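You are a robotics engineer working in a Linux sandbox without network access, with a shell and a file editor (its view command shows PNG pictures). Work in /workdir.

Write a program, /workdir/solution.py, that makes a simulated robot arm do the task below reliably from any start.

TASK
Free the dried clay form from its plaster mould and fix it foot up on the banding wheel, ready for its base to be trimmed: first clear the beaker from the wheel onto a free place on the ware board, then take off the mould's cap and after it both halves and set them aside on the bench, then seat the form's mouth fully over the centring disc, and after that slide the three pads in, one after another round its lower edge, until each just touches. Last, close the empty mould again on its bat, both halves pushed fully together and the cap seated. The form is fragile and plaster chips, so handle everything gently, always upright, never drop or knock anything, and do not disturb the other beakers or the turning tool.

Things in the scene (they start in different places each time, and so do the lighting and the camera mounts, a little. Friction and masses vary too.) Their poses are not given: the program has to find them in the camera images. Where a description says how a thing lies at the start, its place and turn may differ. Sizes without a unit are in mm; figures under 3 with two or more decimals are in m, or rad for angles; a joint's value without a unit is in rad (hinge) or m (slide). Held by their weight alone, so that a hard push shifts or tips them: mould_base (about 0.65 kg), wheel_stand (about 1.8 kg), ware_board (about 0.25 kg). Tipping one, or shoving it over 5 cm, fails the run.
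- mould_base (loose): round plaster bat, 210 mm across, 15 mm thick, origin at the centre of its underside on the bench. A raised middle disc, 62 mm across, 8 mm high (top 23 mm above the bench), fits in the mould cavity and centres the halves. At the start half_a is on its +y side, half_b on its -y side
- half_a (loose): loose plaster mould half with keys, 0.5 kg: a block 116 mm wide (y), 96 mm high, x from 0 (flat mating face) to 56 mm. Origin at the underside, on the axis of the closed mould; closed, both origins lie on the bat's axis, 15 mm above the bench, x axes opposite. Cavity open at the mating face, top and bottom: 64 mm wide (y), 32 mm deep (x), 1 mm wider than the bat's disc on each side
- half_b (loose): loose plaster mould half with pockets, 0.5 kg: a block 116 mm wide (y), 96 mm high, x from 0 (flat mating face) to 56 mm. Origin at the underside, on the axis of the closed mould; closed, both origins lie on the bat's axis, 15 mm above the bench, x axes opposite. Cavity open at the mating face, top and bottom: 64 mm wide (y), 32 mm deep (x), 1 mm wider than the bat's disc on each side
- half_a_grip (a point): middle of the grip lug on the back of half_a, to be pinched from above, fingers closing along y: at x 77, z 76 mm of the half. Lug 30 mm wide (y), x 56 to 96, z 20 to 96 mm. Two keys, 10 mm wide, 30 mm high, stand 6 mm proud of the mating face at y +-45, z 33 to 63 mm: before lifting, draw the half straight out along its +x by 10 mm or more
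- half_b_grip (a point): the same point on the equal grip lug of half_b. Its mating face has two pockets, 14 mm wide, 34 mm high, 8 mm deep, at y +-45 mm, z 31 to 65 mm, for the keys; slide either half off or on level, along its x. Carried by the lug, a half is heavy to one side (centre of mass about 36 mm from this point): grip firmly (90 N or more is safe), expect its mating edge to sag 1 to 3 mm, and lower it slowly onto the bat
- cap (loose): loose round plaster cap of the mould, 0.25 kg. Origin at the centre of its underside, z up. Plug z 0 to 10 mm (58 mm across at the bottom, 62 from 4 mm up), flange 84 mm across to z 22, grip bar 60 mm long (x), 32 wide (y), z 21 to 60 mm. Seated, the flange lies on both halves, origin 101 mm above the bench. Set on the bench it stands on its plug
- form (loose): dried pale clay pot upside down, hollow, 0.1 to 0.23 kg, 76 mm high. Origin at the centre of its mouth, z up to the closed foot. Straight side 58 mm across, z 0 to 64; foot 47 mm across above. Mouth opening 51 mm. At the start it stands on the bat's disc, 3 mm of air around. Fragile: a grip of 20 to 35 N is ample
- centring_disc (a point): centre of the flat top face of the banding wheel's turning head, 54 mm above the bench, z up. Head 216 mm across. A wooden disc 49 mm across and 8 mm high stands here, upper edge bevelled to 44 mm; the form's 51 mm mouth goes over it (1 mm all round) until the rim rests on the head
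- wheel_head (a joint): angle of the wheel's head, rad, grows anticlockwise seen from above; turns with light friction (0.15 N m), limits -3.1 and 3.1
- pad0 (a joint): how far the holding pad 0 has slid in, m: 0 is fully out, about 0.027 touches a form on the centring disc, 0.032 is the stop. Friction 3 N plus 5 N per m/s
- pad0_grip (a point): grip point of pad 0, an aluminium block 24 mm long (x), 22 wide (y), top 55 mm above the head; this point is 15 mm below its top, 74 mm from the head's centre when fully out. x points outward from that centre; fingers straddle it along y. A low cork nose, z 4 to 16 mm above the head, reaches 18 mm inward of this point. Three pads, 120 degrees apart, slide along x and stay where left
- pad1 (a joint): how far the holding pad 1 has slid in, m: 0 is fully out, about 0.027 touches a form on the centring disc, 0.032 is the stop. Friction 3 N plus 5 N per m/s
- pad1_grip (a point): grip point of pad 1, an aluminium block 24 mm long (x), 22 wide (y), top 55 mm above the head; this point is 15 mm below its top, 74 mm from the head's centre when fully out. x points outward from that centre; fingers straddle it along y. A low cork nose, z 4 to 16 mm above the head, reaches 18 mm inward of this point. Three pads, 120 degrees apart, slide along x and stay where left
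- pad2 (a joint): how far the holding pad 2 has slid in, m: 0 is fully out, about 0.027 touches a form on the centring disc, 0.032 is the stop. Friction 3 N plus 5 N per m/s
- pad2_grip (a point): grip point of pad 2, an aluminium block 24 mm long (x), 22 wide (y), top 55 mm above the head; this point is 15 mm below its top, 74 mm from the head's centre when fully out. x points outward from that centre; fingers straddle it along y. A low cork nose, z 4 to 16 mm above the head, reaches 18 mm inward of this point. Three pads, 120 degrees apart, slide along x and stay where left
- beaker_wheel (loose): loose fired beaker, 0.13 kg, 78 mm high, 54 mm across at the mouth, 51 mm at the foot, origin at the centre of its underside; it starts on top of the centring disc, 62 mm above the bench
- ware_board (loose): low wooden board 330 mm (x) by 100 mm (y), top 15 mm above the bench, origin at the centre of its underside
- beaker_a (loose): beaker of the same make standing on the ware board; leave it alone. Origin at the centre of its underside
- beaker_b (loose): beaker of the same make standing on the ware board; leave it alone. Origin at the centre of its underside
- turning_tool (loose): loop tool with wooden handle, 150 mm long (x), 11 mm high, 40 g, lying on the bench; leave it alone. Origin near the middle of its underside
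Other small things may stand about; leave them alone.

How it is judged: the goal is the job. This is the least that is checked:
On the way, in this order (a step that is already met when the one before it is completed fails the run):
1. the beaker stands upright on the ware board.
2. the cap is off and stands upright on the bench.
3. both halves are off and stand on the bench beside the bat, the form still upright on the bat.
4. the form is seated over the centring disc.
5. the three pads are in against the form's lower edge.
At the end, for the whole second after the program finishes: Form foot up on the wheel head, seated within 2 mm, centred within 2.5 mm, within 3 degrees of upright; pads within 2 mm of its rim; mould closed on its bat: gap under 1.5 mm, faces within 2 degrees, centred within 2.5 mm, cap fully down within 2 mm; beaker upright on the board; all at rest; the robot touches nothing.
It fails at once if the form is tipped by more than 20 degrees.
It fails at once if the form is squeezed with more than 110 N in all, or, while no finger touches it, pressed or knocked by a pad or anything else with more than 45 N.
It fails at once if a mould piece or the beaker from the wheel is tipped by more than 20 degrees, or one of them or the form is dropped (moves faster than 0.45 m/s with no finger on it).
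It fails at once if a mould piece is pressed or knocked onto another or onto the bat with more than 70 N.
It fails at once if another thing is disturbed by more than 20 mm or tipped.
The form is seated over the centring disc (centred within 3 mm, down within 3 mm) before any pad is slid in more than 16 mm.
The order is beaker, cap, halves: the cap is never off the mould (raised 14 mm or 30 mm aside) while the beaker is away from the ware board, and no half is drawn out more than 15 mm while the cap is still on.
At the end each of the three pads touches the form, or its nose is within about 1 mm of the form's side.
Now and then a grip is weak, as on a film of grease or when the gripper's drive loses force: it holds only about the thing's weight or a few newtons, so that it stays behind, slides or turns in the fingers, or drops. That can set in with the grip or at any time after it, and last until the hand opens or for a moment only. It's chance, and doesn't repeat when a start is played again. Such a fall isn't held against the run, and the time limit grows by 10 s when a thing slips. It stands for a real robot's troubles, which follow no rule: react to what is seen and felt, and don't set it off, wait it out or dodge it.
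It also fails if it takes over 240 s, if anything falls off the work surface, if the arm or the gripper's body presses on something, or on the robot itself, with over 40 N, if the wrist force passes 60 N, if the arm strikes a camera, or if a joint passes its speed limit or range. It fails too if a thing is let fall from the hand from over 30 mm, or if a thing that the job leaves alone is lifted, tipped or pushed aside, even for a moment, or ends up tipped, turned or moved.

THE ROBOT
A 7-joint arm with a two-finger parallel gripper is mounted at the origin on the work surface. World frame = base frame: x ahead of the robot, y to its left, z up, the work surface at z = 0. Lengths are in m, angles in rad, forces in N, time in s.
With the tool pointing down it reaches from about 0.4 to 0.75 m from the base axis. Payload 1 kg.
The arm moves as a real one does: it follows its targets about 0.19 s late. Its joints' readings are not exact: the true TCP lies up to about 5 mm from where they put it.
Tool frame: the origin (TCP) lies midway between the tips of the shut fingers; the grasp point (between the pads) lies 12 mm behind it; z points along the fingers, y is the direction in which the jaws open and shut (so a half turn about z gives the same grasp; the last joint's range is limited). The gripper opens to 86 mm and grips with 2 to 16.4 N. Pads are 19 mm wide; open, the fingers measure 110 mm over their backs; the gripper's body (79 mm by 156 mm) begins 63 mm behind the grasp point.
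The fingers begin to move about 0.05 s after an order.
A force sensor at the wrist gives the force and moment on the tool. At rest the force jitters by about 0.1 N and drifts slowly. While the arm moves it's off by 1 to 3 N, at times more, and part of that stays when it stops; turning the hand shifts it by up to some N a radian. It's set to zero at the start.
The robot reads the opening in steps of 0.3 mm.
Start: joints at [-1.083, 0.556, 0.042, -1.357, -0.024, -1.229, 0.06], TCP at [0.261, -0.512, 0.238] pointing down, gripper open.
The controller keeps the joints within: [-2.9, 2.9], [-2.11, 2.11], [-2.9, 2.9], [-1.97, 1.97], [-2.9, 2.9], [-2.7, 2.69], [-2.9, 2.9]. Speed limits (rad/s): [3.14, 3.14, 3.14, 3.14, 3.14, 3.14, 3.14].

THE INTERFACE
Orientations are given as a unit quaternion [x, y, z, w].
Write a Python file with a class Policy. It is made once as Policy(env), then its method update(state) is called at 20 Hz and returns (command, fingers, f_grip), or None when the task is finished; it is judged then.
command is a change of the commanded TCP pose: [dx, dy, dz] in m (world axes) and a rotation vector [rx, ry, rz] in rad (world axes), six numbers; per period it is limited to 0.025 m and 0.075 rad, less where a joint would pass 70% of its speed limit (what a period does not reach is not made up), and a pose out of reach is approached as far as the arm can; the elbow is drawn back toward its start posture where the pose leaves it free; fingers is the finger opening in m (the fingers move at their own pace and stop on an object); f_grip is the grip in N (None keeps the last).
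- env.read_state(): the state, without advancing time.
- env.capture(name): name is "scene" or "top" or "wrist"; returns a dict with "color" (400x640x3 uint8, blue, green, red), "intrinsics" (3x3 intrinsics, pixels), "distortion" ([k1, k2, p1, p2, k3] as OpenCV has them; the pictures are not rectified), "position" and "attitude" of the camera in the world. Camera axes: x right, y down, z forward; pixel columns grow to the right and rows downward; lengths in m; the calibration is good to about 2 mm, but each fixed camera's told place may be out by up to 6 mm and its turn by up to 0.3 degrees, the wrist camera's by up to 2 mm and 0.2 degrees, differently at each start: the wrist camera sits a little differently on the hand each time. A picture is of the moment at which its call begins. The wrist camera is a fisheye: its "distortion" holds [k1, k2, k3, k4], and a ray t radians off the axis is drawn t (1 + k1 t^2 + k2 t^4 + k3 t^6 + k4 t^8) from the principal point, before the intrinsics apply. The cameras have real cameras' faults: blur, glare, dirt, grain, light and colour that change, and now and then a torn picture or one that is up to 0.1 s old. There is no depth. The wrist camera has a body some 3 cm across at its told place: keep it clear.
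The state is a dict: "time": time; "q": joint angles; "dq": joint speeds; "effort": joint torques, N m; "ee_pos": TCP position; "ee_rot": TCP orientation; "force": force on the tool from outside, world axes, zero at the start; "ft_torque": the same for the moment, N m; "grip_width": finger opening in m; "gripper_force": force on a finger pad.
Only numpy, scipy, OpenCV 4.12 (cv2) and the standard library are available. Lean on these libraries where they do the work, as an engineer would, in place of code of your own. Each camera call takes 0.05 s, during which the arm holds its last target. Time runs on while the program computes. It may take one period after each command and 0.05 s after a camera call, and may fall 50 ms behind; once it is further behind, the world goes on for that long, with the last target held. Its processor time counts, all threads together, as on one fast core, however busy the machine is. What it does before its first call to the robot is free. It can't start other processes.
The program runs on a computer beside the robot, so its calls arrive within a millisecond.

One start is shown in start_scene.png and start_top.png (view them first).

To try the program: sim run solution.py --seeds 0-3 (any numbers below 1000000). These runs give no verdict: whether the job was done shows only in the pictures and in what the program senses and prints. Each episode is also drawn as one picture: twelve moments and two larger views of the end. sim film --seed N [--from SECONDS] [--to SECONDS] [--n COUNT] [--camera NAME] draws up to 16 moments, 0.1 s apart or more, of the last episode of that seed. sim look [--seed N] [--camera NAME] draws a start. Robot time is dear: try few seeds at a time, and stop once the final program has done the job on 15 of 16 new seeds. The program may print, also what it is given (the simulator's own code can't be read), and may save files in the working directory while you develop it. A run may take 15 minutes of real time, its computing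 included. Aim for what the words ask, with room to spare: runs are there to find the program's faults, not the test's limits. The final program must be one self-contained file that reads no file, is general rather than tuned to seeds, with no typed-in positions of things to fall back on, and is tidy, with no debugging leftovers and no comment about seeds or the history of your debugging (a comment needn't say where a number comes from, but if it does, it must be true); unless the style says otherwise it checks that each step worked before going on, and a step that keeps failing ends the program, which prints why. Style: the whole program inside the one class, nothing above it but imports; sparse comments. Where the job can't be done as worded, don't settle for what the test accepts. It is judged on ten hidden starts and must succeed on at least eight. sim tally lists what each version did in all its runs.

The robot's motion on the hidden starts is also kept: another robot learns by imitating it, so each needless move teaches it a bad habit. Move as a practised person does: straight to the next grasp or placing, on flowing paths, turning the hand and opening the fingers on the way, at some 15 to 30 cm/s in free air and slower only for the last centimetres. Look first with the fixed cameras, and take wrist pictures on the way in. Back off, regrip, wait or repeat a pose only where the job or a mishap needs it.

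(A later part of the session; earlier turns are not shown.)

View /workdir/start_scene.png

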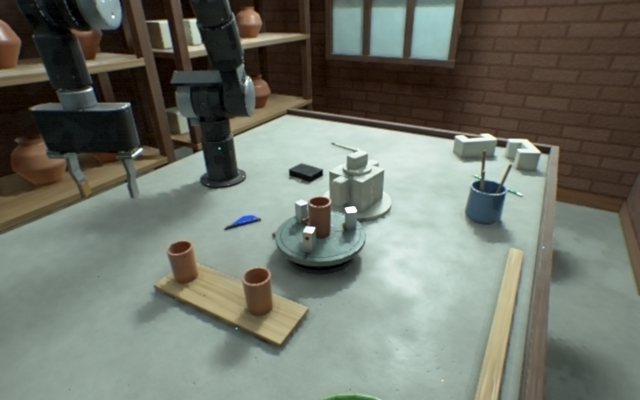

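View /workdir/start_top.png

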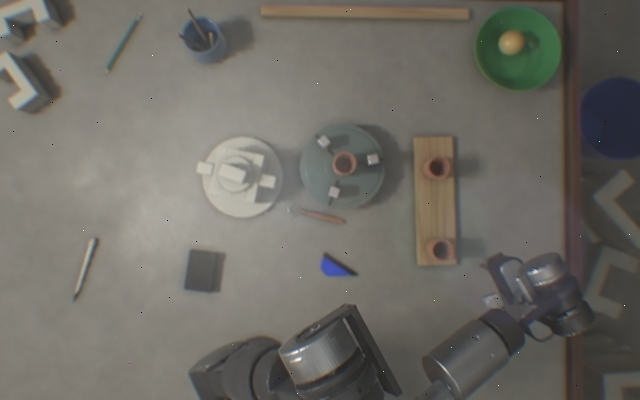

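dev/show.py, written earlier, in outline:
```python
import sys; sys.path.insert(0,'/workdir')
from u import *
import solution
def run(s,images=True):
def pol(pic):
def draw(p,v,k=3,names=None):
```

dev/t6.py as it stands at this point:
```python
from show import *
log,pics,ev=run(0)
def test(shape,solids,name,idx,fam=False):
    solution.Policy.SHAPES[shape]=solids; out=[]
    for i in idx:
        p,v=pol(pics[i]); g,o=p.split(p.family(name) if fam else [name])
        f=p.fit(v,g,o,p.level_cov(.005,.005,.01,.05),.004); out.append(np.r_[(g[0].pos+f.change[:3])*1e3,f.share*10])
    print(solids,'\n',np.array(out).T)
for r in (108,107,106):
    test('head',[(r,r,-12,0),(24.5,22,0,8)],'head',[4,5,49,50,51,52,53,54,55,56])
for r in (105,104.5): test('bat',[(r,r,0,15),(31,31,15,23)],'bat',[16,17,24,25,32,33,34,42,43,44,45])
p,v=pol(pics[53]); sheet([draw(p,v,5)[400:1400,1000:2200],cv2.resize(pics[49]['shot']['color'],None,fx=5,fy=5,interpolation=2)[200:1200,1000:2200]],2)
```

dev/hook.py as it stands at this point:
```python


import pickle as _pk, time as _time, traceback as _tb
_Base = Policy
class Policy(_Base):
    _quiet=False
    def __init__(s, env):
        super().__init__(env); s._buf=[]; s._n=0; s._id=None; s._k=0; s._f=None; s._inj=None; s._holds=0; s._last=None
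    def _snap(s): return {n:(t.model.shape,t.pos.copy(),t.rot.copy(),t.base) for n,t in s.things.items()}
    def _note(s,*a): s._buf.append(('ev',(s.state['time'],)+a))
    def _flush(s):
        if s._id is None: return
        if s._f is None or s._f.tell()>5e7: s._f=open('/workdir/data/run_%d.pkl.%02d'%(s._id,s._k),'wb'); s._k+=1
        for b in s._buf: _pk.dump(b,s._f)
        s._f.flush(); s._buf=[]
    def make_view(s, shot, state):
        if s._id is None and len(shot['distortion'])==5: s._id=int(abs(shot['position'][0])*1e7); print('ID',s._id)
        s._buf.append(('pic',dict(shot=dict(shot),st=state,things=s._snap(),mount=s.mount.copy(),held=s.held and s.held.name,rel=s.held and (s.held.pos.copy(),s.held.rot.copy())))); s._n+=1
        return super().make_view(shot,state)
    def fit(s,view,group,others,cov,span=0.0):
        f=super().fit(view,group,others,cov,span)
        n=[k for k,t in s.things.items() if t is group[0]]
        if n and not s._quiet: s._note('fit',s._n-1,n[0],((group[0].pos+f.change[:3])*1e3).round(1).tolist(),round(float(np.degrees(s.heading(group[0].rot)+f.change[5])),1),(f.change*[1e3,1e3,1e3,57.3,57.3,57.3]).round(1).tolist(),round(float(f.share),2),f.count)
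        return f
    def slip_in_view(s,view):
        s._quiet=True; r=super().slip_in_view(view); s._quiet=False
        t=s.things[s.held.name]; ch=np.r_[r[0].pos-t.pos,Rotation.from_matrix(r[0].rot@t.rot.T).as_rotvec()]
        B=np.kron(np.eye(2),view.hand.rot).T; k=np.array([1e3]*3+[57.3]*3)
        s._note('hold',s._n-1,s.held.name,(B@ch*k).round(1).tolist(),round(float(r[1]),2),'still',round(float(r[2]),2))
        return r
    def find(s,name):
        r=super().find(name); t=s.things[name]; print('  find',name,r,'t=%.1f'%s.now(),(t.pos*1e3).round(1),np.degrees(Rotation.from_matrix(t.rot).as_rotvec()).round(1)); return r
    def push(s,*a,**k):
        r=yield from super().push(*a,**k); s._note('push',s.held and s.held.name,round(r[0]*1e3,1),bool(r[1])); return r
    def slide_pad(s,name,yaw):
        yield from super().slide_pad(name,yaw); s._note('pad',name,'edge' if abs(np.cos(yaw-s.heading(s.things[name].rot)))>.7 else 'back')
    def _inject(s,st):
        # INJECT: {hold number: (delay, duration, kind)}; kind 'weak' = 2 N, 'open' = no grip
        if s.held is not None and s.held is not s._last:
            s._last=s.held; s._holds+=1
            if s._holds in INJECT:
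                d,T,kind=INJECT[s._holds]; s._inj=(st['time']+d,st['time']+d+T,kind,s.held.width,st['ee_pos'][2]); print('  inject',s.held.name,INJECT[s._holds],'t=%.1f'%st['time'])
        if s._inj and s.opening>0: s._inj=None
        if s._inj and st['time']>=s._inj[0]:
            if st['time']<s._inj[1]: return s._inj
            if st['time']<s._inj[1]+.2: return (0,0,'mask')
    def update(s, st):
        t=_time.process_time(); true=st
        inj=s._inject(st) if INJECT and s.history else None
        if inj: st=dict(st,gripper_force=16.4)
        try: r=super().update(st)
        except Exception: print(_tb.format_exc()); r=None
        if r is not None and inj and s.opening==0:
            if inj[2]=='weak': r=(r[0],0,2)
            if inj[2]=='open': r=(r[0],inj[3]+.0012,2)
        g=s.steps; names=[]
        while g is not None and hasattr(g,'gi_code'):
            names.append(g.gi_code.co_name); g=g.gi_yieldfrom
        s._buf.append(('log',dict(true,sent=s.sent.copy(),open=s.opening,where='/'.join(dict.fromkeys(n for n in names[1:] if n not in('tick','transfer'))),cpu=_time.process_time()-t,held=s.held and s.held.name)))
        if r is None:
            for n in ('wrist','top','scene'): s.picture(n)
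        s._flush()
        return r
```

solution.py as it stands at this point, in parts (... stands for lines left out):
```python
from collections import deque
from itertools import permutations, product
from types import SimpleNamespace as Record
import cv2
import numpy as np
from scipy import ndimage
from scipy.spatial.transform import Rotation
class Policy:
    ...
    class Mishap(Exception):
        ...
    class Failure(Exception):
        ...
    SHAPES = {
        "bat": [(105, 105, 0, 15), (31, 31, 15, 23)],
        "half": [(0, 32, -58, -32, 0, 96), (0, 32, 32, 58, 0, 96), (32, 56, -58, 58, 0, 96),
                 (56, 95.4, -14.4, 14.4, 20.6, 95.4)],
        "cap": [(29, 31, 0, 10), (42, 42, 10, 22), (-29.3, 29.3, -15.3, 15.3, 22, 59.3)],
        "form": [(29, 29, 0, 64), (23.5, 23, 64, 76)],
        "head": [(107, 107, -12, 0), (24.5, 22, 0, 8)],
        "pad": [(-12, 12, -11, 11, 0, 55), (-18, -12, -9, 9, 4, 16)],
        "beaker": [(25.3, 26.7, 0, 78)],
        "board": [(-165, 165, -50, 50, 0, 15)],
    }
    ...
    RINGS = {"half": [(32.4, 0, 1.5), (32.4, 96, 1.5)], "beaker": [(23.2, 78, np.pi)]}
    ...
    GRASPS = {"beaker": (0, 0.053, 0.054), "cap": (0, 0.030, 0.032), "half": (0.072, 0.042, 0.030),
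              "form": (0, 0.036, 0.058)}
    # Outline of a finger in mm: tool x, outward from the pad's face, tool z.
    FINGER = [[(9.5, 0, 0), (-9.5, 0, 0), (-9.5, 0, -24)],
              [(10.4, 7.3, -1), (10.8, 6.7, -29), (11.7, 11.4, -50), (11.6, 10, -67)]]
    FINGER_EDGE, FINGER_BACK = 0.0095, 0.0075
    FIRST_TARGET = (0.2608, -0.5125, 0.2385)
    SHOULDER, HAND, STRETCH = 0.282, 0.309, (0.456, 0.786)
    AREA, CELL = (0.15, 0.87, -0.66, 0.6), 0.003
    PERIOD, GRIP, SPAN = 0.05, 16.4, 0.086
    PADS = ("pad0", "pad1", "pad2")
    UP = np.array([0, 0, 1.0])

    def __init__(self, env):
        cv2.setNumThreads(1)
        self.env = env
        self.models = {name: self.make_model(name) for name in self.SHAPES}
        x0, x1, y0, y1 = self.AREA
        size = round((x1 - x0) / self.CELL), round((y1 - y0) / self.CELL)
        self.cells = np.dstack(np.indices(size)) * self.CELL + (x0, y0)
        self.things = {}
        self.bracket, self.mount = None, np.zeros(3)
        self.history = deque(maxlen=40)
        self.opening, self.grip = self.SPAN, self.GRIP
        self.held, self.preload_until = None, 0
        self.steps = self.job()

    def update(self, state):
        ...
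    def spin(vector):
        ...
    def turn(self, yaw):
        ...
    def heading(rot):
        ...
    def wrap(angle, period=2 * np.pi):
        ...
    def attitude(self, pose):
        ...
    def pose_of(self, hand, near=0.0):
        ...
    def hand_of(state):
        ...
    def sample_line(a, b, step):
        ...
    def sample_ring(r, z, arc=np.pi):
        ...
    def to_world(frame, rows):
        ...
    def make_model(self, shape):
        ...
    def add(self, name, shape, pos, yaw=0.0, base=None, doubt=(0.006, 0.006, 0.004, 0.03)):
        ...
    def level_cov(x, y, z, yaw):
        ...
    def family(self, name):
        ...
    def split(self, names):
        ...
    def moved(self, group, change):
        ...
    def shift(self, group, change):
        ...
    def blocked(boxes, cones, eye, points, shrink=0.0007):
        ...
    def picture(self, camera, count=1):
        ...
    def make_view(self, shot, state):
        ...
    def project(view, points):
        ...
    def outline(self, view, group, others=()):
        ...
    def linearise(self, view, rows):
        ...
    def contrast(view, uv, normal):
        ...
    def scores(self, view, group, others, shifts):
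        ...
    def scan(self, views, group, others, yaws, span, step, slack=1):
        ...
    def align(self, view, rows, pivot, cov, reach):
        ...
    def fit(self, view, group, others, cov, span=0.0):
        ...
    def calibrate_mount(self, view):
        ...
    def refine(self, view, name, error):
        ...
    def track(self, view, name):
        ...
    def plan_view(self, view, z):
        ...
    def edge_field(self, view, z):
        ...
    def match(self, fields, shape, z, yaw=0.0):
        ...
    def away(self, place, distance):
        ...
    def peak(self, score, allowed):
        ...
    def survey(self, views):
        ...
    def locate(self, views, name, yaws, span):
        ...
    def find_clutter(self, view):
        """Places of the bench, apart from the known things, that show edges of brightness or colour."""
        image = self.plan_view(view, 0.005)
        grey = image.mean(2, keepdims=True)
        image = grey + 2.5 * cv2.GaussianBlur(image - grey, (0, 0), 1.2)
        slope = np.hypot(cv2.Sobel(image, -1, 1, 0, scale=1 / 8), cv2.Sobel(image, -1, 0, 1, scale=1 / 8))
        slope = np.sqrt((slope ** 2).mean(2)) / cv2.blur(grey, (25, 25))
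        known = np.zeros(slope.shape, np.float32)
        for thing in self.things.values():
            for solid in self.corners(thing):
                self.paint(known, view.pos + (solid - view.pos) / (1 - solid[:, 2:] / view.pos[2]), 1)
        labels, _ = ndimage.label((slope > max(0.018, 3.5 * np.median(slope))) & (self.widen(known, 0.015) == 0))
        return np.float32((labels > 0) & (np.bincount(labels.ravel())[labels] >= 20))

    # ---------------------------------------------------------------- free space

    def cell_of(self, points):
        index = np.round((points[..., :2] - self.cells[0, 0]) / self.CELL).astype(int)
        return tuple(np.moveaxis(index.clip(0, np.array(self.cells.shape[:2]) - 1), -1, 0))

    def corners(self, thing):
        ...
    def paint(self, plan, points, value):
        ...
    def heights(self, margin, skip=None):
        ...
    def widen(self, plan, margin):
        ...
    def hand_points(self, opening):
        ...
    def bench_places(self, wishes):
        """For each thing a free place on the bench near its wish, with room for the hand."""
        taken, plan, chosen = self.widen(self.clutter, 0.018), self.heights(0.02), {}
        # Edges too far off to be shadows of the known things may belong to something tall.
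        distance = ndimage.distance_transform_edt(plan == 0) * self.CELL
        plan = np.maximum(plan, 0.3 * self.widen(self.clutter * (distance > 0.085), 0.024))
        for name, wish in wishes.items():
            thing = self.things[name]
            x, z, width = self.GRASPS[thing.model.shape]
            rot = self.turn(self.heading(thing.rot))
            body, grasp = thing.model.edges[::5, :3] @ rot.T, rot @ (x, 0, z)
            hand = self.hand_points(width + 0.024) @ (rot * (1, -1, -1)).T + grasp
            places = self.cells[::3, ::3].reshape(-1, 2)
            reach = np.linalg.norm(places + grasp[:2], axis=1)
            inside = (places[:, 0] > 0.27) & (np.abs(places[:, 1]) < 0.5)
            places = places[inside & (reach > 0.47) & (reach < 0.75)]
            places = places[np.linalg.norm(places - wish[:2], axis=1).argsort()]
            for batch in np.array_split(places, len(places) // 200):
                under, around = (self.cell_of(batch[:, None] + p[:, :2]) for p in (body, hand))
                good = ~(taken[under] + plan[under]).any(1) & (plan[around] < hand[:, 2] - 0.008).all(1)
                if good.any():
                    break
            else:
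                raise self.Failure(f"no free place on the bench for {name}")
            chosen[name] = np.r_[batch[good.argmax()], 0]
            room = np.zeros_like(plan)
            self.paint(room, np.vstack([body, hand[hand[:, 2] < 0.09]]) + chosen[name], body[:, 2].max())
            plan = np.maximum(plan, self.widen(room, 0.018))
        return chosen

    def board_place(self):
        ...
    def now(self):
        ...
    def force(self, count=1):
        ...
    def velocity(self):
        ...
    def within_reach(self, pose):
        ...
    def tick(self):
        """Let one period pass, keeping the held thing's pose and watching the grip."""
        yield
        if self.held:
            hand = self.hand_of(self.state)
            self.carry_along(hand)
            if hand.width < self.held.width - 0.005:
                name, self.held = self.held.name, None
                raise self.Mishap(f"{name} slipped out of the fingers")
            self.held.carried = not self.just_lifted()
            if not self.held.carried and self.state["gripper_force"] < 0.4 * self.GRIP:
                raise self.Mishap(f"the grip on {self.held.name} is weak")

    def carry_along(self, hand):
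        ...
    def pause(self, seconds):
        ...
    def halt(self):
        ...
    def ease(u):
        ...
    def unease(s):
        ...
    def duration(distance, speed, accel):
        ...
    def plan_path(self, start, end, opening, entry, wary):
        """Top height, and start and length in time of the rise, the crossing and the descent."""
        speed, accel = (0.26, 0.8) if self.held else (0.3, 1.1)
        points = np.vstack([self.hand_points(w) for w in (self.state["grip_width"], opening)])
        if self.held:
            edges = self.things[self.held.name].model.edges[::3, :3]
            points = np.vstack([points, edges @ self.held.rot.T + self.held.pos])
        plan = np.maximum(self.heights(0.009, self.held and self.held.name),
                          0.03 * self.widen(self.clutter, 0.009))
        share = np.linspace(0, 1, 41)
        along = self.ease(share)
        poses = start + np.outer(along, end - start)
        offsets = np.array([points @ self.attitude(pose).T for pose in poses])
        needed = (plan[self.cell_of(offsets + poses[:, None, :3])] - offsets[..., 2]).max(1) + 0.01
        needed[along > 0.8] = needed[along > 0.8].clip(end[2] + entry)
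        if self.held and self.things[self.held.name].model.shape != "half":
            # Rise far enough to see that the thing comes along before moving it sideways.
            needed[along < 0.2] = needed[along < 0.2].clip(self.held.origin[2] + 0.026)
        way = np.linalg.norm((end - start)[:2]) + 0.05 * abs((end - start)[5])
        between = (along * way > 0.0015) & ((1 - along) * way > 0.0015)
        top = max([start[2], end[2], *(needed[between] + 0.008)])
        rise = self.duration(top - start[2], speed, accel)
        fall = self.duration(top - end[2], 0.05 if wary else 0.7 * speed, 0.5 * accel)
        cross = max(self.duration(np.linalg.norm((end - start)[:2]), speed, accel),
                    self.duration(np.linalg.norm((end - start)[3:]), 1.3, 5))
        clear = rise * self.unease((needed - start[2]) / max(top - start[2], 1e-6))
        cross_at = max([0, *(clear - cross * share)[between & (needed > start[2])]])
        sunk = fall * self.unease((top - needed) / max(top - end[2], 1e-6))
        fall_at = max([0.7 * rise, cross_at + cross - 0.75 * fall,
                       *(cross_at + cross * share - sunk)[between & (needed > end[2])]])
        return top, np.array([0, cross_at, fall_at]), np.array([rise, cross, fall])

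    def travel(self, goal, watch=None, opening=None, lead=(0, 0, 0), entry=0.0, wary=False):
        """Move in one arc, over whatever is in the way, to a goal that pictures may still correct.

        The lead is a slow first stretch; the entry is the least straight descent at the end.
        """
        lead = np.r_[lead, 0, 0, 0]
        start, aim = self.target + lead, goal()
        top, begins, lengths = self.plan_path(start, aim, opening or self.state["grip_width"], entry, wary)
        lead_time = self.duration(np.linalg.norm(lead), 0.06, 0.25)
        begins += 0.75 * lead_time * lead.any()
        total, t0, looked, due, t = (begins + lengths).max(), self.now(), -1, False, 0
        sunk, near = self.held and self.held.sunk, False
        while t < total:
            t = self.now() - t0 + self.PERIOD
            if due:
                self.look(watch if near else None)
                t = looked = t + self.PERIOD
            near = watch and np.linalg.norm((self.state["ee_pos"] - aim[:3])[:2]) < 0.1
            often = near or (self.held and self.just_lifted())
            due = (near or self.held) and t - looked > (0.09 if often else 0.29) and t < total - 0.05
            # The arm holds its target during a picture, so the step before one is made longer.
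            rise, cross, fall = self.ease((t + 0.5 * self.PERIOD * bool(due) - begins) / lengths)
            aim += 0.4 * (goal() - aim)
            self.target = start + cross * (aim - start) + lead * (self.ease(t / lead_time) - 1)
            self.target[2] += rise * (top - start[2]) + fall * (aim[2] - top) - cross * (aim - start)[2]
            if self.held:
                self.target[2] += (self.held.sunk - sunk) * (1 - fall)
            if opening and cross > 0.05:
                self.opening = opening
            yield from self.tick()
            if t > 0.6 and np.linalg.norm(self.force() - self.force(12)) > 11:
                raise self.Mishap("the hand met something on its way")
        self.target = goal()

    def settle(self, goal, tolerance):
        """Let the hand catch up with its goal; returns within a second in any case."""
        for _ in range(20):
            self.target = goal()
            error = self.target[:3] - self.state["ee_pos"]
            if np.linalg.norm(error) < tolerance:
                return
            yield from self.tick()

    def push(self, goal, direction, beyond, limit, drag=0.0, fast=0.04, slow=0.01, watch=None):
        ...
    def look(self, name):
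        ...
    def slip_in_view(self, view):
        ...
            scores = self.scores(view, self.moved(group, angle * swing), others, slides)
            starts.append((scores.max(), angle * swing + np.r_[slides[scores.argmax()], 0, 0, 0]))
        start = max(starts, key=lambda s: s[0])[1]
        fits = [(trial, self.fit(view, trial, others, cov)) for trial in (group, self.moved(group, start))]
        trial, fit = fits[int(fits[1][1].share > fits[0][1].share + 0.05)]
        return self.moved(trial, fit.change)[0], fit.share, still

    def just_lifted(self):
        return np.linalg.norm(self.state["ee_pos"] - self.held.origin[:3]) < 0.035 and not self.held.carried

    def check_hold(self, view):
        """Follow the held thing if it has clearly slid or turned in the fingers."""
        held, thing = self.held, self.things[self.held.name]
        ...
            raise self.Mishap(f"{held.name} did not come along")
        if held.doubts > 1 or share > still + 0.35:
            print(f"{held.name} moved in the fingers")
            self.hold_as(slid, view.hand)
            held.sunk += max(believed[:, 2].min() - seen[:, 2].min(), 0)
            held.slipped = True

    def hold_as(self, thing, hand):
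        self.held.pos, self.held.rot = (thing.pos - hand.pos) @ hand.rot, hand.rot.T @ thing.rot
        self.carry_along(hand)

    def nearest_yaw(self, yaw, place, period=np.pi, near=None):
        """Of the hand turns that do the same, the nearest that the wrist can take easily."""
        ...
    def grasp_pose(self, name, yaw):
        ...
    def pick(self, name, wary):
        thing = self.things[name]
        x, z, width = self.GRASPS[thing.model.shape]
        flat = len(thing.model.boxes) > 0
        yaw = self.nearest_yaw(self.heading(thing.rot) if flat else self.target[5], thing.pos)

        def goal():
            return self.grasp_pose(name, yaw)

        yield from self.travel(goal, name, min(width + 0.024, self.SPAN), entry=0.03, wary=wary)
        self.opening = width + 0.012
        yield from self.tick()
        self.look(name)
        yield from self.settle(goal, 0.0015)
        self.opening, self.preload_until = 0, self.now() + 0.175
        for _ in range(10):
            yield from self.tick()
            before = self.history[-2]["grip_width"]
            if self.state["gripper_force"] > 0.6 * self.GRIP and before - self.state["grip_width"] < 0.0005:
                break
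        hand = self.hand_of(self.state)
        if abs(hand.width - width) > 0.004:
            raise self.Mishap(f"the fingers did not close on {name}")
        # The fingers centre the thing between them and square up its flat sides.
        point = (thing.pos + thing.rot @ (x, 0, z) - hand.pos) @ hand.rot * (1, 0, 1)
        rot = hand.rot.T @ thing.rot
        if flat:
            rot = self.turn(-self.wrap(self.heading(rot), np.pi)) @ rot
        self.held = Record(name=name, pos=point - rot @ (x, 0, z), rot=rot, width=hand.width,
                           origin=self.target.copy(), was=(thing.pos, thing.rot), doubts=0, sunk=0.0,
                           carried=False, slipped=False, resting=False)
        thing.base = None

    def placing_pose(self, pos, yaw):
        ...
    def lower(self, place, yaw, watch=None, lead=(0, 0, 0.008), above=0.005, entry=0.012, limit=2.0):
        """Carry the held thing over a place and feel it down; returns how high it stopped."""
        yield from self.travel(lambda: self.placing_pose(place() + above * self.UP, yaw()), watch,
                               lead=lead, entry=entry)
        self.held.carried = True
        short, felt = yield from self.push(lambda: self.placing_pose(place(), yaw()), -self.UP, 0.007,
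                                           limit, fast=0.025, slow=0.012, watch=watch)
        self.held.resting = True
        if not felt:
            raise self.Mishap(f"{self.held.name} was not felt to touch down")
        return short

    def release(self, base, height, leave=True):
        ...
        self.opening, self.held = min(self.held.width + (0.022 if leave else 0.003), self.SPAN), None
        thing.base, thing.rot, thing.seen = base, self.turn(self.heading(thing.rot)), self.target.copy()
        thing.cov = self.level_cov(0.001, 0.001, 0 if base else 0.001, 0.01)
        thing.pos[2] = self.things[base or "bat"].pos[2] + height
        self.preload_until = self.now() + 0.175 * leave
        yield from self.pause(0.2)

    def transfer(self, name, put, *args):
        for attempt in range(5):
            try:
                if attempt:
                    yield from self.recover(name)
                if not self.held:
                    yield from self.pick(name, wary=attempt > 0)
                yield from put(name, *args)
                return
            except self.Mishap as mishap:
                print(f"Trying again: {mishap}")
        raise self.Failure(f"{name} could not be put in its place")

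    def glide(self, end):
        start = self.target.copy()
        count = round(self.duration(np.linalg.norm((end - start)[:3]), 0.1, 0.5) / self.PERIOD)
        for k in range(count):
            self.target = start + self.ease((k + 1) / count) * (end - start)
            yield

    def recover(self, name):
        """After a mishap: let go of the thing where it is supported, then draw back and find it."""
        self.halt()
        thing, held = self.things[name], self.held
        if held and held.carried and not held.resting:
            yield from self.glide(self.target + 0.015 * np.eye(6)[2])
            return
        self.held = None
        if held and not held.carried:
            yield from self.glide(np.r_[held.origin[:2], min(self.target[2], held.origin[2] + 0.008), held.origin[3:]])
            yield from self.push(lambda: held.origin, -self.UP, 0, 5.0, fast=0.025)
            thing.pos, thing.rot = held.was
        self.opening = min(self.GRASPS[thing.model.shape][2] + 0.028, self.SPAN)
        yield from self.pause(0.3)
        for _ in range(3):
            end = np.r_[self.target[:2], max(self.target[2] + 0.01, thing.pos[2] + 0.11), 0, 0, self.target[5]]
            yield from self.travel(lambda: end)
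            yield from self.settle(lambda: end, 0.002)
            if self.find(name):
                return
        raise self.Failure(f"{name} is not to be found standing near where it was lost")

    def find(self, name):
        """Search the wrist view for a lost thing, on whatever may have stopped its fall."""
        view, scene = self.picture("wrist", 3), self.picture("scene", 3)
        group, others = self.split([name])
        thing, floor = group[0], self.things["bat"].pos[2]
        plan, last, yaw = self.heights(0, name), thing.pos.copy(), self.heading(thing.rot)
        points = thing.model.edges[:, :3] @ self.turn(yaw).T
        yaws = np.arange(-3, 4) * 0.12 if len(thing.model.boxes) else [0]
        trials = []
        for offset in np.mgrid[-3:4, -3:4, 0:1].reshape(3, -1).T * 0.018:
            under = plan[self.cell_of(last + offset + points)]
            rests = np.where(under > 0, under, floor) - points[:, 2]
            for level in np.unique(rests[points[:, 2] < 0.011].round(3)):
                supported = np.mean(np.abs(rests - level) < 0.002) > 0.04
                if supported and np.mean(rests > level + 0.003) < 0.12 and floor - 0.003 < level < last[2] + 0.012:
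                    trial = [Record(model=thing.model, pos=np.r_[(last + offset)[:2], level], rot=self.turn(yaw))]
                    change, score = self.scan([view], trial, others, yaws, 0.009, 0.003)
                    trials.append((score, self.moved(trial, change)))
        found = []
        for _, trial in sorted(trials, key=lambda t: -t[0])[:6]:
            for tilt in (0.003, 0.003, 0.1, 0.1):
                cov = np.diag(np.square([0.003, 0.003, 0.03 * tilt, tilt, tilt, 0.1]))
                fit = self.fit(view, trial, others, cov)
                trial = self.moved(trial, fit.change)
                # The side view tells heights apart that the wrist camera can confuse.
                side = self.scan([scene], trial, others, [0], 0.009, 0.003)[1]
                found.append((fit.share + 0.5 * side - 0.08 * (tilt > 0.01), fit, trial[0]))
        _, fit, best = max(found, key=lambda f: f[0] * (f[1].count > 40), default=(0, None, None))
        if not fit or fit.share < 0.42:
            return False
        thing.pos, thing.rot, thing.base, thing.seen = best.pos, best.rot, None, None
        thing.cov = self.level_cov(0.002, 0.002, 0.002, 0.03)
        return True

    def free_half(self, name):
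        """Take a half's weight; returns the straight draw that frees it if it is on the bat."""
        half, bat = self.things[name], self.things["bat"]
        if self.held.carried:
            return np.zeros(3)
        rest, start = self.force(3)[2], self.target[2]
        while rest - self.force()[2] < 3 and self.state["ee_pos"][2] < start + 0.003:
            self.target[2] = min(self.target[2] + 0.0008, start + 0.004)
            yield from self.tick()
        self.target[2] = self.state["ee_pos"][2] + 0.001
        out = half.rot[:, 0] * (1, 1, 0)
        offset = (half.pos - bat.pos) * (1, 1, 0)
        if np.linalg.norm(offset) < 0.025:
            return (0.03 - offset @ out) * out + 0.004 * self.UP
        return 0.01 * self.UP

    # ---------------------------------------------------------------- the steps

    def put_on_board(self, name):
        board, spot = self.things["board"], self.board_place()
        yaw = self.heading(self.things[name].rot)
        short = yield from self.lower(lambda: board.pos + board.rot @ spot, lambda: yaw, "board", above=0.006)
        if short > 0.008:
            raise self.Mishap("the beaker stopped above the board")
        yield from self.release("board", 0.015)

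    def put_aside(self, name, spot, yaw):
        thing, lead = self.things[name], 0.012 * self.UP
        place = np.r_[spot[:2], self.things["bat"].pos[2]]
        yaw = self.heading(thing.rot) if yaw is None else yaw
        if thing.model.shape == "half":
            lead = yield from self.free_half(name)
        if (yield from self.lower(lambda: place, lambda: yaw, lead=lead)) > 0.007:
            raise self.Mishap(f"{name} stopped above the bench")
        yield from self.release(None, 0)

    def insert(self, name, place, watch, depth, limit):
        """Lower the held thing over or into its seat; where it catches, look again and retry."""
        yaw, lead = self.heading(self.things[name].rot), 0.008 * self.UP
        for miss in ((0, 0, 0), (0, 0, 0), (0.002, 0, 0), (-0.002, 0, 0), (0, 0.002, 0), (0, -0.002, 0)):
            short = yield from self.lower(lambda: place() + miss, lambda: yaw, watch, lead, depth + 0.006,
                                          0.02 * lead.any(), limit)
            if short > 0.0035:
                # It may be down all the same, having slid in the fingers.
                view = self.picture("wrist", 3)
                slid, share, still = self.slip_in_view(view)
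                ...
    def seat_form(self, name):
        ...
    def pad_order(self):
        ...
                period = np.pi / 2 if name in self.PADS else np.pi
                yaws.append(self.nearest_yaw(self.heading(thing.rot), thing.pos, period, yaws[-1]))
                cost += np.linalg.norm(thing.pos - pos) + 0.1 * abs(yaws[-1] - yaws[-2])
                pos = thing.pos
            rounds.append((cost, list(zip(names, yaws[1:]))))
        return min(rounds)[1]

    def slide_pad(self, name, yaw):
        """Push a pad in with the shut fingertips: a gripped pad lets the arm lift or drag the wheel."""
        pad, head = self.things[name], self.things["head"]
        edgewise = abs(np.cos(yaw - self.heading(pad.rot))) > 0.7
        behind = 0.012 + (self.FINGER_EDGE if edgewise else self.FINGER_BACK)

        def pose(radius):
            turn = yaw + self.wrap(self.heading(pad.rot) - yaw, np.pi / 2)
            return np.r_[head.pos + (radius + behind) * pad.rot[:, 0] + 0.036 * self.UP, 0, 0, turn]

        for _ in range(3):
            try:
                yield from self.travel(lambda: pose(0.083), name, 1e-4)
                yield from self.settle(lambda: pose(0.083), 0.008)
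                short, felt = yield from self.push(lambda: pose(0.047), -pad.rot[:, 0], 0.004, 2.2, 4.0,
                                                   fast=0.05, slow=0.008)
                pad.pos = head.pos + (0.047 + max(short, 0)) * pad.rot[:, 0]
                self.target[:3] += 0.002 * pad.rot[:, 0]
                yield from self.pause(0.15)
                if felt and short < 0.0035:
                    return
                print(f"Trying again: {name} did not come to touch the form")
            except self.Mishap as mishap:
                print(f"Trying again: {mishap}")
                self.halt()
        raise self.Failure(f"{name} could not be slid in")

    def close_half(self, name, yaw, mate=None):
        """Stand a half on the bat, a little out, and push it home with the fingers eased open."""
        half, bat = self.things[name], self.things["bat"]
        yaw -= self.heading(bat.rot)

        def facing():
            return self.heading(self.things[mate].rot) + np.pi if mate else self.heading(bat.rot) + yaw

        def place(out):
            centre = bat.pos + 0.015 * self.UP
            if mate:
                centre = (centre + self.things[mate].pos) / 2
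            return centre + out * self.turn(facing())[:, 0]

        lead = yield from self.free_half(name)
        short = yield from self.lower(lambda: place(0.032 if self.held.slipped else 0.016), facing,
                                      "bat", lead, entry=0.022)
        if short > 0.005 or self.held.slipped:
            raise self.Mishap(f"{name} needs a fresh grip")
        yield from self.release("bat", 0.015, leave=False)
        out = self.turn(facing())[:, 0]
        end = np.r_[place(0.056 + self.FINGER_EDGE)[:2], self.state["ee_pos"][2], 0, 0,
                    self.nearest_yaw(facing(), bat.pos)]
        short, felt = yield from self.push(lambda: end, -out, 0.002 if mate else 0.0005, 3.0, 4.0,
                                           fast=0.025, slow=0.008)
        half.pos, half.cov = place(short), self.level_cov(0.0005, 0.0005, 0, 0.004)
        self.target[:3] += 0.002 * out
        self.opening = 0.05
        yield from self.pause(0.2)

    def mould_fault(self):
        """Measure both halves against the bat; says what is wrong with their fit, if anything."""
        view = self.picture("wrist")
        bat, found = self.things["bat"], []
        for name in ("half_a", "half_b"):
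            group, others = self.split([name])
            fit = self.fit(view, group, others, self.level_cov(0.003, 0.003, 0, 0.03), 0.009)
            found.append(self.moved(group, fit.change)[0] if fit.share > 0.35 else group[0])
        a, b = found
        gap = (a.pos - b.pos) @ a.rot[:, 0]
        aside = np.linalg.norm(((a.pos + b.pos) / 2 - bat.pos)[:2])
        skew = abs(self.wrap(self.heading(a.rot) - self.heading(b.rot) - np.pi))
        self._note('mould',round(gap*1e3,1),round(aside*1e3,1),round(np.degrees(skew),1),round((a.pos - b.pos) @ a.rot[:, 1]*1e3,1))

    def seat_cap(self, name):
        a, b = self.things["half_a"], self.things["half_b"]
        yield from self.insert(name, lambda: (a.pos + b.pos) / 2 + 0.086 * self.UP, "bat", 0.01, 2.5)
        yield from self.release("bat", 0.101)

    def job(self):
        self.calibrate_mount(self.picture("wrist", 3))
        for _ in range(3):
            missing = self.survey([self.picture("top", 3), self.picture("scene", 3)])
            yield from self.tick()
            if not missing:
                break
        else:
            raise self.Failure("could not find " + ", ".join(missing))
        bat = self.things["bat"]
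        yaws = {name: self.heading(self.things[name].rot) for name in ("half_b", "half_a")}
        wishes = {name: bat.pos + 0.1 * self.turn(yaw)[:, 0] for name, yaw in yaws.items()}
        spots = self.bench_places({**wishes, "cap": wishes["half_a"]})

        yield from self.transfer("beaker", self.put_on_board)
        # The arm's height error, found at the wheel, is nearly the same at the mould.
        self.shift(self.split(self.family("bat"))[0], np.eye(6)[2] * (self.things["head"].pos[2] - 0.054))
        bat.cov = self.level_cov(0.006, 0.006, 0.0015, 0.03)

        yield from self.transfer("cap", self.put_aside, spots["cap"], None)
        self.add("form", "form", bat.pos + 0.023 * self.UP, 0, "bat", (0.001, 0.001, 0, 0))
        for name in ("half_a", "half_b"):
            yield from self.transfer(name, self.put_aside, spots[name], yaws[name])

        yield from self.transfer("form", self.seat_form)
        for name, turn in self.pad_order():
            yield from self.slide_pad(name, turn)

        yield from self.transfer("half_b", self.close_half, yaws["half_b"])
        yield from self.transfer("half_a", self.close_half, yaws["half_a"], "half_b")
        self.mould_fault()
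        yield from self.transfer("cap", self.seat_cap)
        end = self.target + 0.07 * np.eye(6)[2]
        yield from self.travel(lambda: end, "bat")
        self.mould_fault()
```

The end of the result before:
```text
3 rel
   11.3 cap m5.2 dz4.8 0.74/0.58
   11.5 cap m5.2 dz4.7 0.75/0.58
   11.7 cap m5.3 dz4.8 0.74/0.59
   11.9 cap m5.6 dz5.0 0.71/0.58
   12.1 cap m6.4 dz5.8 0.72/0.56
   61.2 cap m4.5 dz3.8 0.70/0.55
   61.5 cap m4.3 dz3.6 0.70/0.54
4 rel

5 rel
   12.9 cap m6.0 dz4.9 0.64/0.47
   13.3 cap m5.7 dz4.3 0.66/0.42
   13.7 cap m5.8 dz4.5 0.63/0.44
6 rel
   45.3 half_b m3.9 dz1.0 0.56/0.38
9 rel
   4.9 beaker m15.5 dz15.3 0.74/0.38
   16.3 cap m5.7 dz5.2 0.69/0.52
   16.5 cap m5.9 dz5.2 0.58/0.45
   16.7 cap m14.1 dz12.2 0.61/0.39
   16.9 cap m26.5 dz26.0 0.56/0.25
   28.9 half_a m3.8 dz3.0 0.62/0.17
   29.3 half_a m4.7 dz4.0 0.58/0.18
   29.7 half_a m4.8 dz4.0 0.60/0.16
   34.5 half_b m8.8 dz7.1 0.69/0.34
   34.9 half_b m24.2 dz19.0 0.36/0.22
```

```bash
cd /workdir && cp solution.py dev/v1.py && python3 - <<'E'
s=open('solution.py').read()
def rep(a,b,n=1):
    global s
    assert s.count(a)==n,(a,s.count(a)); s=s.replace(a,b)
def between(a,b,new):
    global s
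    i=s.index(a); j=s.index(b,i); s=s[:i]+new+s[j:]

rep('''    PERIOD, GRIP, SPAN = 0.05, 16.4, 0.086
    PADS = ("pad0", "pad1", "pad2")
''','''    PERIOD, GRIP, LIGHT_GRIP, SPAN = 0.05, 16.4, 2.0, 0.086
    PADS, HALVES = ("pad0", "pad1", "pad2"), ("half_a", "half_b")
''')
rep('''        self.things = {}
''','''        self.things, self.spots, self.clutter = {}, {}, None
''')
# clutter heights
between('''        """Places of the bench, apart''','''        image = self.plan_view(view, 0.005)''','''        """Likely height of unknown things, wherever the bench shows edges of brightness or colour."""
''')
between('''        labels, _ = ndimage.label(''','''    # ---------------------------------------------------------------- free space''','''        edges = (slope > max(0.018, 3.5 * np.median(slope))) & (self.widen(known, 0.015) == 0)
        labels, _ = ndimage.label(edges)
        edges &= np.bincount(labels.ravel())[labels] >= 20
        # Edges close to the known things are shadows or the low turning tool.
        far = ndimage.distance_transform_edt(self.heights(0) == 0) * self.CELL > 0.105
        return np.float32(edges * np.where(far, 0.04, 0.013))

''')
rep('''        # Edges too far off to be shadows of the known things may belong to something tall.
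        distance = ndimage.distance_transform_edt(plan == 0) * self.CELL
        plan = np.maximum(plan, 0.3 * self.widen(self.clutter * (distance > 0.085), 0.024))
''','''        plan[self.widen(self.clutter, 0.024) > 0.02] = 0.3
''')
rep('''        plan = np.maximum(self.heights(0.009, self.held and self.held.name),
                          0.03 * self.widen(self.clutter, 0.009))
''','''        name = self.held and self.held.name
        plan = np.maximum(self.heights(0.009, name), self.widen(self.clutter, 0.009))
        # A half is carried low, so that it cannot topple if it slips.
        margin, spare = (0.007, 0.001) if name in self.HALVES else (0.01, 0.008)
''')
rep('''.max(1) + 0.01
''','''.max(1) + margin
''')
rep('''        if self.held and self.things[self.held.name].model.shape != "half":
''','''        if self.held and name not in self.HALVES:
''')
rep('''*(needed[between] + 0.008)])''','''*(needed[between] + spare)])''')
rep('''self.duration(np.linalg.norm(lead), 0.06, 0.25)''','''self.duration(np.linalg.norm(lead), 0.08, 0.25)''')
rep('''            often = near or (self.held and self.just_lifted())
''','''            often = near or (self.held and self.can_put_back())
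''')
rep('''            self.held.carried = not self.just_lifted()
            if not self.held.carried and self.state["gripper_force"] < 0.4 * self.GRIP:
''','''            self.held.carried |= np.linalg.norm(hand.pos - self.held.origin[:3]) > 0.035
            if self.can_put_back() and self.state["gripper_force"] < 0.4 * self.GRIP:
''')
between('''    def just_lifted(self):''','''    def hold_as(''','''    def can_put_back(self):
        """Whether the held thing is off its support, but still close above firm ground."""
        return not self.held.resting and (self.held.name in self.HALVES or not self.held.carried)

    def check_hold(self, view):
        """If the held thing has clearly slid or turned, put it back or else follow it."""
        held, thing = self.held, self.things[self.held.name]
        slid, share, still = self.slip_in_view(view)
        believed, seen = (self.to_world(t, thing.model.edges)[:, :3] for t in (thing, slid))
        least, gain = (0.0045, 0.22) if held.name in self.HALVES else (0.009, 0.15)
        if np.linalg.norm(seen - believed, axis=1).max() < least or share < max(0.45, still + gain):
            held.doubts = 0
            return
        held.doubts += 1
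        sure = held.doubts > 1 or share > still + 0.3
        if self.can_put_back() and (sure or abs(seen[:, 2].min() - held.floor) < 0.006):
            raise self.Mishap(f"{held.name} is slipping")
        if sure:
            print(f"{held.name} moved in the fingers")
            self.hold_as(slid, view.hand)
            held.sunk += believed[:, 2].min() - seen[:, 2].min()

''')
rep('''origin=self.target.copy(), was=(thing.pos, thing.rot), doubts=0, sunk=0.0,
                           carried=False, slipped=False, resting=False)''','''origin=self.target.copy(), floor=thing.pos[2], doubts=0, sunk=0.0,
                           carried=False, resting=False)''')
rep('''        short, felt = yield from self.push(lambda: self.placing_pose(place(), yaw()), -self.UP, 0.007,
                                           limit, fast=0.025, slow=0.012, watch=watch)
''','''        short, felt = yield from self.push(lambda: self.placing_pose(place(), yaw()), -self.UP,
                                           0.007 + abs(self.held.sunk), limit, 0, 0.025, 0.012, watch)
''')
between('''    def transfer(self''','''    # ---------------------------------------------------------------- the steps''','''    def transfer(self, name, put, *args):
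        for attempt in range(6):
            try:
                if attempt:
                    yield from self.recover(name)
                if not self.held:
                    if put == self.put_aside and np.linalg.norm(self.things[name].pos - self.spots[name]) < 0.015:
                        return
                    yield from self.pick(name, wary=attempt > 0)
                yield from put(name, *args)
                return
            except self.Mishap as mishap:
                print(f"Trying again: {mishap}")
        raise self.Failure(f"{name} could not be put in its place")

    def glide(self, end):
        start = self.target.copy()
        count = round(self.duration(np.linalg.norm((end - start)[:3]), 0.12, 0.5) / self.PERIOD)
        for k in range(count):
            self.target = start + self.ease((k + 1) / count) * (end - start)
            yield from self.tick()

    def put_back(self):
        """Stand a slipping thing where it came from; a half on the bat or at its place on the bench."""
        held, thing, bat = self.held, self.things[self.held.name], self.things["bat"]
        held.resting, goal, above = True, held.origin, 0.03
        if held.name in self.HALVES:
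            place, above = np.r_[self.spots[held.name][:2], bat.pos[2]], 0.018
            if np.linalg.norm((thing.pos - bat.pos)[:2]) < 0.052:
                place, above = np.r_[thing.pos[:2], bat.pos[2] + 0.015], 0.004
            goal = self.placing_pose(place, self.heading(thing.rot))
        yield from self.glide(np.r_[goal[:2], min(self.target[2], goal[2] + above), goal[3:]])
        yield from self.pause(0.25)
        yield from self.push(lambda: goal, -self.UP, 0, 2.0, fast=0.025)
        thing.pos = goal[:3] + self.attitude(goal) @ held.pos

    def recover(self, name):
        """After a mishap: let go of the thing where it is supported, then draw back and find it."""
        self.halt()
        thing = self.things[name]
        if self.held and self.can_put_back():
            yield from self.put_back()
        if self.held and not self.held.resting:
            yield from self.glide(self.target + 0.015 * np.eye(6)[2])
            return
        if self.held:
            # A light grip lets a thing that stands on one edge sink back gently.
            self.held, self.grip = None, self.LIGHT_GRIP
            yield from self.pause(0.3)
        self.opening, self.grip = min(self.GRASPS[thing.model.shape][2] + 0.028, self.SPAN), self.GRIP
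        yield from self.pause(0.3)
        end = np.r_[self.target[:2], max(self.target[2], thing.pos[2] + 0.11), 0, 0, self.target[5]]
        for _ in range(3):
            yield from self.travel(lambda: end)
            yield from self.settle(lambda: end, 0.002)
            if self.find(name):
                return
            end[2] += 0.03
        raise self.Failure(f"{name} is not to be found standing near where it was lost")

    def resting_poses(self, name):
        """Upright poses on a grid round a lost thing's last place, on whatever can carry it there."""
        thing, floor, plan = self.things[name], self.things["bat"].pos[2], self.heights(0, name)
        rot = self.turn(self.heading(thing.rot))
        points = thing.model.edges[:, :3] @ rot.T
        for place in thing.pos + np.mgrid[-4:5, -4:5, 0:1].reshape(3, -1).T * 0.018:
            under = plan[self.cell_of(place + points)]
            rests = np.where(under > 0, under, floor) - points[:, 2]
            for level in np.unique(rests[points[:, 2] < 0.011].round(3)):
                fits = np.mean(np.abs(rests - level) < 0.002) > 0.04 and np.mean(rests > level + 0.003) < 0.12
                if fits and floor - 0.003 < level < thing.pos[2] + 0.012:
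                    yield Record(model=thing.model, pos=np.r_[place[:2], level], rot=rot)

    def find(self, name):
        """Search the wrist view for a lost thing: first where it should be, then all round."""
        view, scene = self.picture("wrist", 3), self.picture("scene", 3)
        (thing,), others = self.split([name])
        yaws = np.arange(-3, 4) * 0.12 if len(thing.model.boxes) else [0]
        poses = sorted(self.resting_poses(name), key=lambda p: np.linalg.norm(p.pos - thing.pos))
        for count, enough in ((4, 0.58), (len(poses), 0.42)):
            scans = [self.scan([view], [pose], others, yaws, 0.009, 0.003) for pose in poses[:count]]
            found = []
            for k in np.argsort([-score for _, score in scans])[:6]:
                trial = self.moved([poses[k]], scans[k][0])
                for tilt in (1e-4, 1e-4, 0.1, 0.1):
                    cov = np.diag(np.square([0.003, 0.003, 0.03 * tilt, tilt, tilt, 0.1]))
                    fit = self.fit(view, trial, others, cov)
                    trial = self.moved(trial, fit.change)
                    leans = trial[0].rot[2, 2] < np.cos(0.08)
                    if fit.count > 40 and leans == (tilt > 0.01):
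                        # The side view tells heights apart that the wrist camera can confuse.
                        side = self.scan([scene], trial, others, [0], 0.009, 0.003)[1]
                        found.append((fit.share + 0.5 * side - 0.1 * leans, fit.share, leans, trial[0]))
            _, share, leans, best = max(found, key=lambda f: f[0], default=(0, 0, False, None))
            if share > enough:
                thing.pos, thing.rot, thing.base, thing.seen = best.pos, best.rot, None, None
                thing.cov = self.level_cov(0.002, 0.002, 0.002 * leans, 0.03)
                return True
        return False

    def free_half(self, name):
        """Take a half's weight; returns the straight draw that frees it if it is on the bat."""
        half, bat = self.things[name], self.things["bat"]
        rest, start = self.force(3)[2], self.target[2]
        while rest - self.force()[2] < 3 and self.state["ee_pos"][2] < start + 0.003:
            if self.target[2] > start + 0.004 and self.now() > self.held.since + 1:
                break
            self.target[2] = min(self.target[2] + 0.0008, start + 0.0041)
            yield from self.tick()
        self.target[2] = self.state["ee_pos"][2] + 0.001
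        out = half.rot[:, 0] * (1, 1, 0)
        offset = (half.pos - bat.pos) * (1, 1, 0)
        if np.linalg.norm(offset) < 0.035:
            return (0.043 - offset @ out) * out + 0.005 * self.UP
        return 0.008 * self.UP

''')
rep('''        while rest - self.force()[2] < 3 and self.state["ee_pos"][2] < start + 0.003:
            if self.target[2] > start + 0.004 and self.now() > self.held.since + 1:
                break
            self.target[2] = min(self.target[2] + 0.0008, start + 0.0041)
''','''        for _ in range(20):
            if rest - self.force()[2] > 3 or self.state["ee_pos"][2] > start + 0.003:
                break
            self.target[2] = min(self.target[2] + 0.0008, start + 0.004)
''')
rep('''    def put_aside(self, name, spot, yaw):
        thing, lead = self.things[name], 0.012 * self.UP
        place = np.r_[spot[:2], self.things["bat"].pos[2]]
        yaw = self.heading(thing.rot) if yaw is None else yaw
        if thing.model.shape == "half":
''','''    def put_aside(self, name, yaw=None):
        place, lead = np.r_[self.spots[name][:2], self.things["bat"].pos[2]], 0.012 * self.UP
        yaw = self.heading(self.things[name].rot) if yaw is None else yaw
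        if name in self.HALVES:
''')
rep('''        short = yield from self.lower(lambda: place(0.032 if self.held.slipped else 0.016), facing,
                                      "bat", lead, entry=0.022)
        if short > 0.005 or self.held.slipped:
            raise self.Mishap(f"{name} needs a fresh grip")
''','''        if (yield from self.lower(lambda: place(0.028), facing, "bat", lead, entry=0)) > 0.006:
            raise self.Mishap(f"{name} stopped above the bat")
''')
rep('''        short, felt = yield from self.push(lambda: end, -out, 0.002 if mate else 0.0005, 3.0, 4.0,
                                           fast=0.025, slow=0.008)
''','''        short, _ = yield from self.push(lambda: end, -out, 0.002 if mate else 0.0005, 3.0, 4.0, 0.035, 0.008)
''')
between('''    def mould_fault(self):''','''    def seat_cap(''','''    def mould_fault(self, widest):
        """Measure both halves against the bat; says what is wrong with their fit, if anything."""
        view, found = self.picture("wrist"), []
        for name in self.HALVES:
            group, others = self.split([name])
            fit = self.fit(view, group, others, self.level_cov(0.003, 0.003, 0, 0.03), 0.009)
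            found.append(self.moved(group, fit.change)[0] if fit.share > 0.35 else group[0])
        a, b = found
        gap = (a.pos - b.pos) @ a.rot[:, 0]
        skew = np.degrees(abs(self.wrap(self.heading(a.rot) - self.heading(b.rot) - np.pi)))
        if gap < widest and skew < 2.5:
            return None
        for name, seen in zip(self.HALVES, found):
            self.things[name].pos, self.things[name].rot = seen.pos, seen.rot
        return f"the halves seem {1000 * gap:.1f} mm apart and {skew:.1f} degrees askew"

    def close_mould(self, yaws):
        bat, name, mate = self.things["bat"], "half_a", "half_b"
        yield from self.transfer(mate, self.close_half, yaws[mate])
        for _ in range(4):
            yield from self.transfer(name, self.close_half, yaws[name], mate)
            # From close by, the bevels make even a tight seam look nearly 2 mm wide.
            fault = self.mould_fault(0.0031)
            if not fault:
                return
            print(f"Trying again: {fault}")
            mate, name = sorted(self.HALVES, key=lambda n: np.linalg.norm(self.things[n].pos - bat.pos))
        raise self.Failure(fault)

''')
rep('''        spots = self.bench_places(''','''        self.spots = self.bench_places(''')
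rep('''self.put_aside, spots["cap"], None)''','''self.put_aside)''')
rep('''        for name in ("half_a", "half_b"):
            yield from self.transfer(name, self.put_aside, spots[name], yaws[name])''','''        for name in self.HALVES:
            yield from self.transfer(name, self.put_aside, yaws[name])''')
between('''        yield from self.transfer("half_b", self.close_half, yaws["half_b"])''','''        yield from self.transfer("cap", self.seat_cap)''','''        yield from self.close_mould(yaws)
''')
rep('''        self.mould_fault()
''','''        fault = self.mould_fault(0.0025)
        if fault:
            raise self.Failure(fault)
''')
open('solution.py','w').write(s)

h=open('dev/hook.py').read()
h=h.replace('''    def slide_pad(''','''    def mould_fault(s,w):
        s._ms=[]; r=super().mould_fault(w); m=s._ms; s._ms=None; a,b=m; bat=s.things['bat']
        s._note('mould',round((a.pos-b.pos)@a.rot[:,0]*1e3,1),round(np.linalg.norm(((a.pos+b.pos)/2-bat.pos)[:2])*1e3,1),round(np.degrees(abs(s.wrap(s.heading(a.rot)-s.heading(b.rot)-np.pi))),1),round((a.pos-b.pos)@a.rot[:,1]*1e3,1)); return r
    def slide_pad(''',1)
h=h.replace("    _quiet=False\n","    _quiet=False; _ms=None\n")
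h=h.replace("        n=[k for k,t in s.things","        if s._ms is not None: s._ms.append(s.moved(group,f.change)[0])\n        n=[k for k,t in s.things")
h=h.replace("if s._inj and s.opening>0: s._inj=None","if s._inj and (s.opening>0 or (s._inj[2]=='open' and s._gone(st))): s._inj=None")
h=h.replace("    def _inject(","""    def _gone(s,st):
        return False
    def _inject(""")
open('dev/hook.py','w').write(h)
E
cat > dev/t6.py <<'E'
from show import *
for s in range(20):
    d=load(s);p=solution.Policy(None)
    vs=[p.make_view(dict(d[n][0],color=np.median([c['color'] for c in d[n]],0).astype(np.uint8)),d['state']) for n in('top','scene')]
    m=p.survey(vs);T=p.things;bat=T['bat']
    w={n:bat.pos+.1*T[n].rot[:,0] for n in('half_b','half_a')}
    sp=p.bench_places({**w,'cap':w['half_a']})
    T['cap'].pos=sp['cap']; p.add('form','form',bat.pos+.023*p.UP); p.state=dict(grip_width=.03); o=[]
    def go(n,a,b,entry):
        t=T[n]; y=p.nearest_yaw(p.heading(t.rot),t.pos,near=-1.5); t.pos=a; s0=p.grasp_pose(n,y); t.pos=b; s1=p.grasp_pose(n,y)
        R_=p.attitude(s1); p.held=solution.Record(name=n,pos=(t.pos-s1[:3])@R_,rot=R_.T@t.rot)
        top,bg,ln=p.plan_path(s0,s1,.03,entry,False); o.append('%s %3.0f (%.1fs %3.0fmm)'%(n[-1],(top-.042)*1e3,(bg+ln).max(),np.linalg.norm(a-b)*1e3))
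    c=bat.pos+.015*p.UP
    for n in('half_a','half_b'): go(n,c+.043*T[n].rot[:,0]+.006*p.UP,sp[n]+.005*p.UP,.012); T[n].pos=sp[n]
    del T['form']
    for n in('half_b','half_a'): go(n,sp[n]+.009*p.UP,c+.028*T[n].rot[:,0]+.005*p.UP,0); T[n].pos=c
    print(s,*o)
E
cd dev; OPENBLAS_NUM_THREADS=1 python3 t6.py
```

```text
0 a  23 (1.0s  86mm) b  23 (1.5s 219mm) b  31 (1.5s 222mm) a  23 (1.0s 101mm)
1 a  23 (1.1s  98mm) b  23 (1.0s  86mm) b  23 (1.0s 100mm) a  23 (1.0s 112mm)
2 a  23 (1.0s  88mm) b  23 (1.4s 191mm) b  31 (1.4s 193mm) a  23 (1.0s 102mm)
3 a  23 (1.0s  88mm) b  23 (1.4s 169mm) b  31 (1.2s 175mm) a  23 (0.9s 102mm)
4 a  23 (1.0s  84mm) b  23 (1.4s 188mm) b  31 (1.3s 190mm) a  23 (1.0s  98mm)
5 a  23 (1.0s  88mm) b  23 (1.3s 139mm) b  23 (1.1s 148mm) a  23 (1.0s 102mm)
6 a  23 (1.0s  85mm) b  48 (1.7s 201mm) b  48 (1.6s 208mm) a  23 (1.0s  99mm)
7 a  23 (1.0s  82mm) b  48 (1.8s 237mm) b  48 (1.8s 250mm) a  23 (1.0s  96mm)
8 a  23 (1.0s  82mm) b  23 (1.4s 185mm) b  31 (1.3s 192mm) a  23 (1.0s  96mm)
9 a  23 (1.0s  84mm) b  23 (1.3s 150mm) b  23 (1.2s 162mm) a  23 (1.0s  98mm)
10 a  23 (1.0s  86mm) b 107 (2.4s 238mm) b  31 (1.5s 228mm) a  23 (1.0s 100mm)
11 a  23 (1.0s  87mm) b  23 (1.4s 175mm) b  31 (1.3s 177mm) a  23 (1.0s 101mm)
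12 a  23 (1.0s  88mm) b  23 (1.2s 120mm) b  23 (1.1s 132mm) a  23 (0.9s 102mm)
13 a  23 (1.1s  90mm) b  23 (1.3s 145mm) b  23 (1.1s 153mm) a  23 (1.0s 104mm)
14 a  23 (1.0s  86mm) b  23 (1.3s 137mm) b  23 (1.1s 148mm) a  23 (0.9s 100mm)
15 a  23 (1.1s  90mm) b  23 (1.3s 143mm) b  23 (1.2s 149mm) a  23 (1.0s 104mm)
16 a  23 (1.0s  85mm) b  23 (1.3s 148mm) b  31 (1.2s 155mm) a  23 (1.0s  99mm)
17 a  23 (1.0s  84mm) b  41 (1.7s 209mm) b  31 (1.4s 212mm) a  23 (1.0s  99mm)
18 a  23 (1.0s  84mm) b  23 (1.3s 150mm) b  23 (1.2s 159mm) a  23 (1.0s  98mm)
19 a  23 (1.0s  85mm) b  23 (1.4s 189mm) b  31 (1.3s 195mm) a  23 (1.0s  99mm)
```

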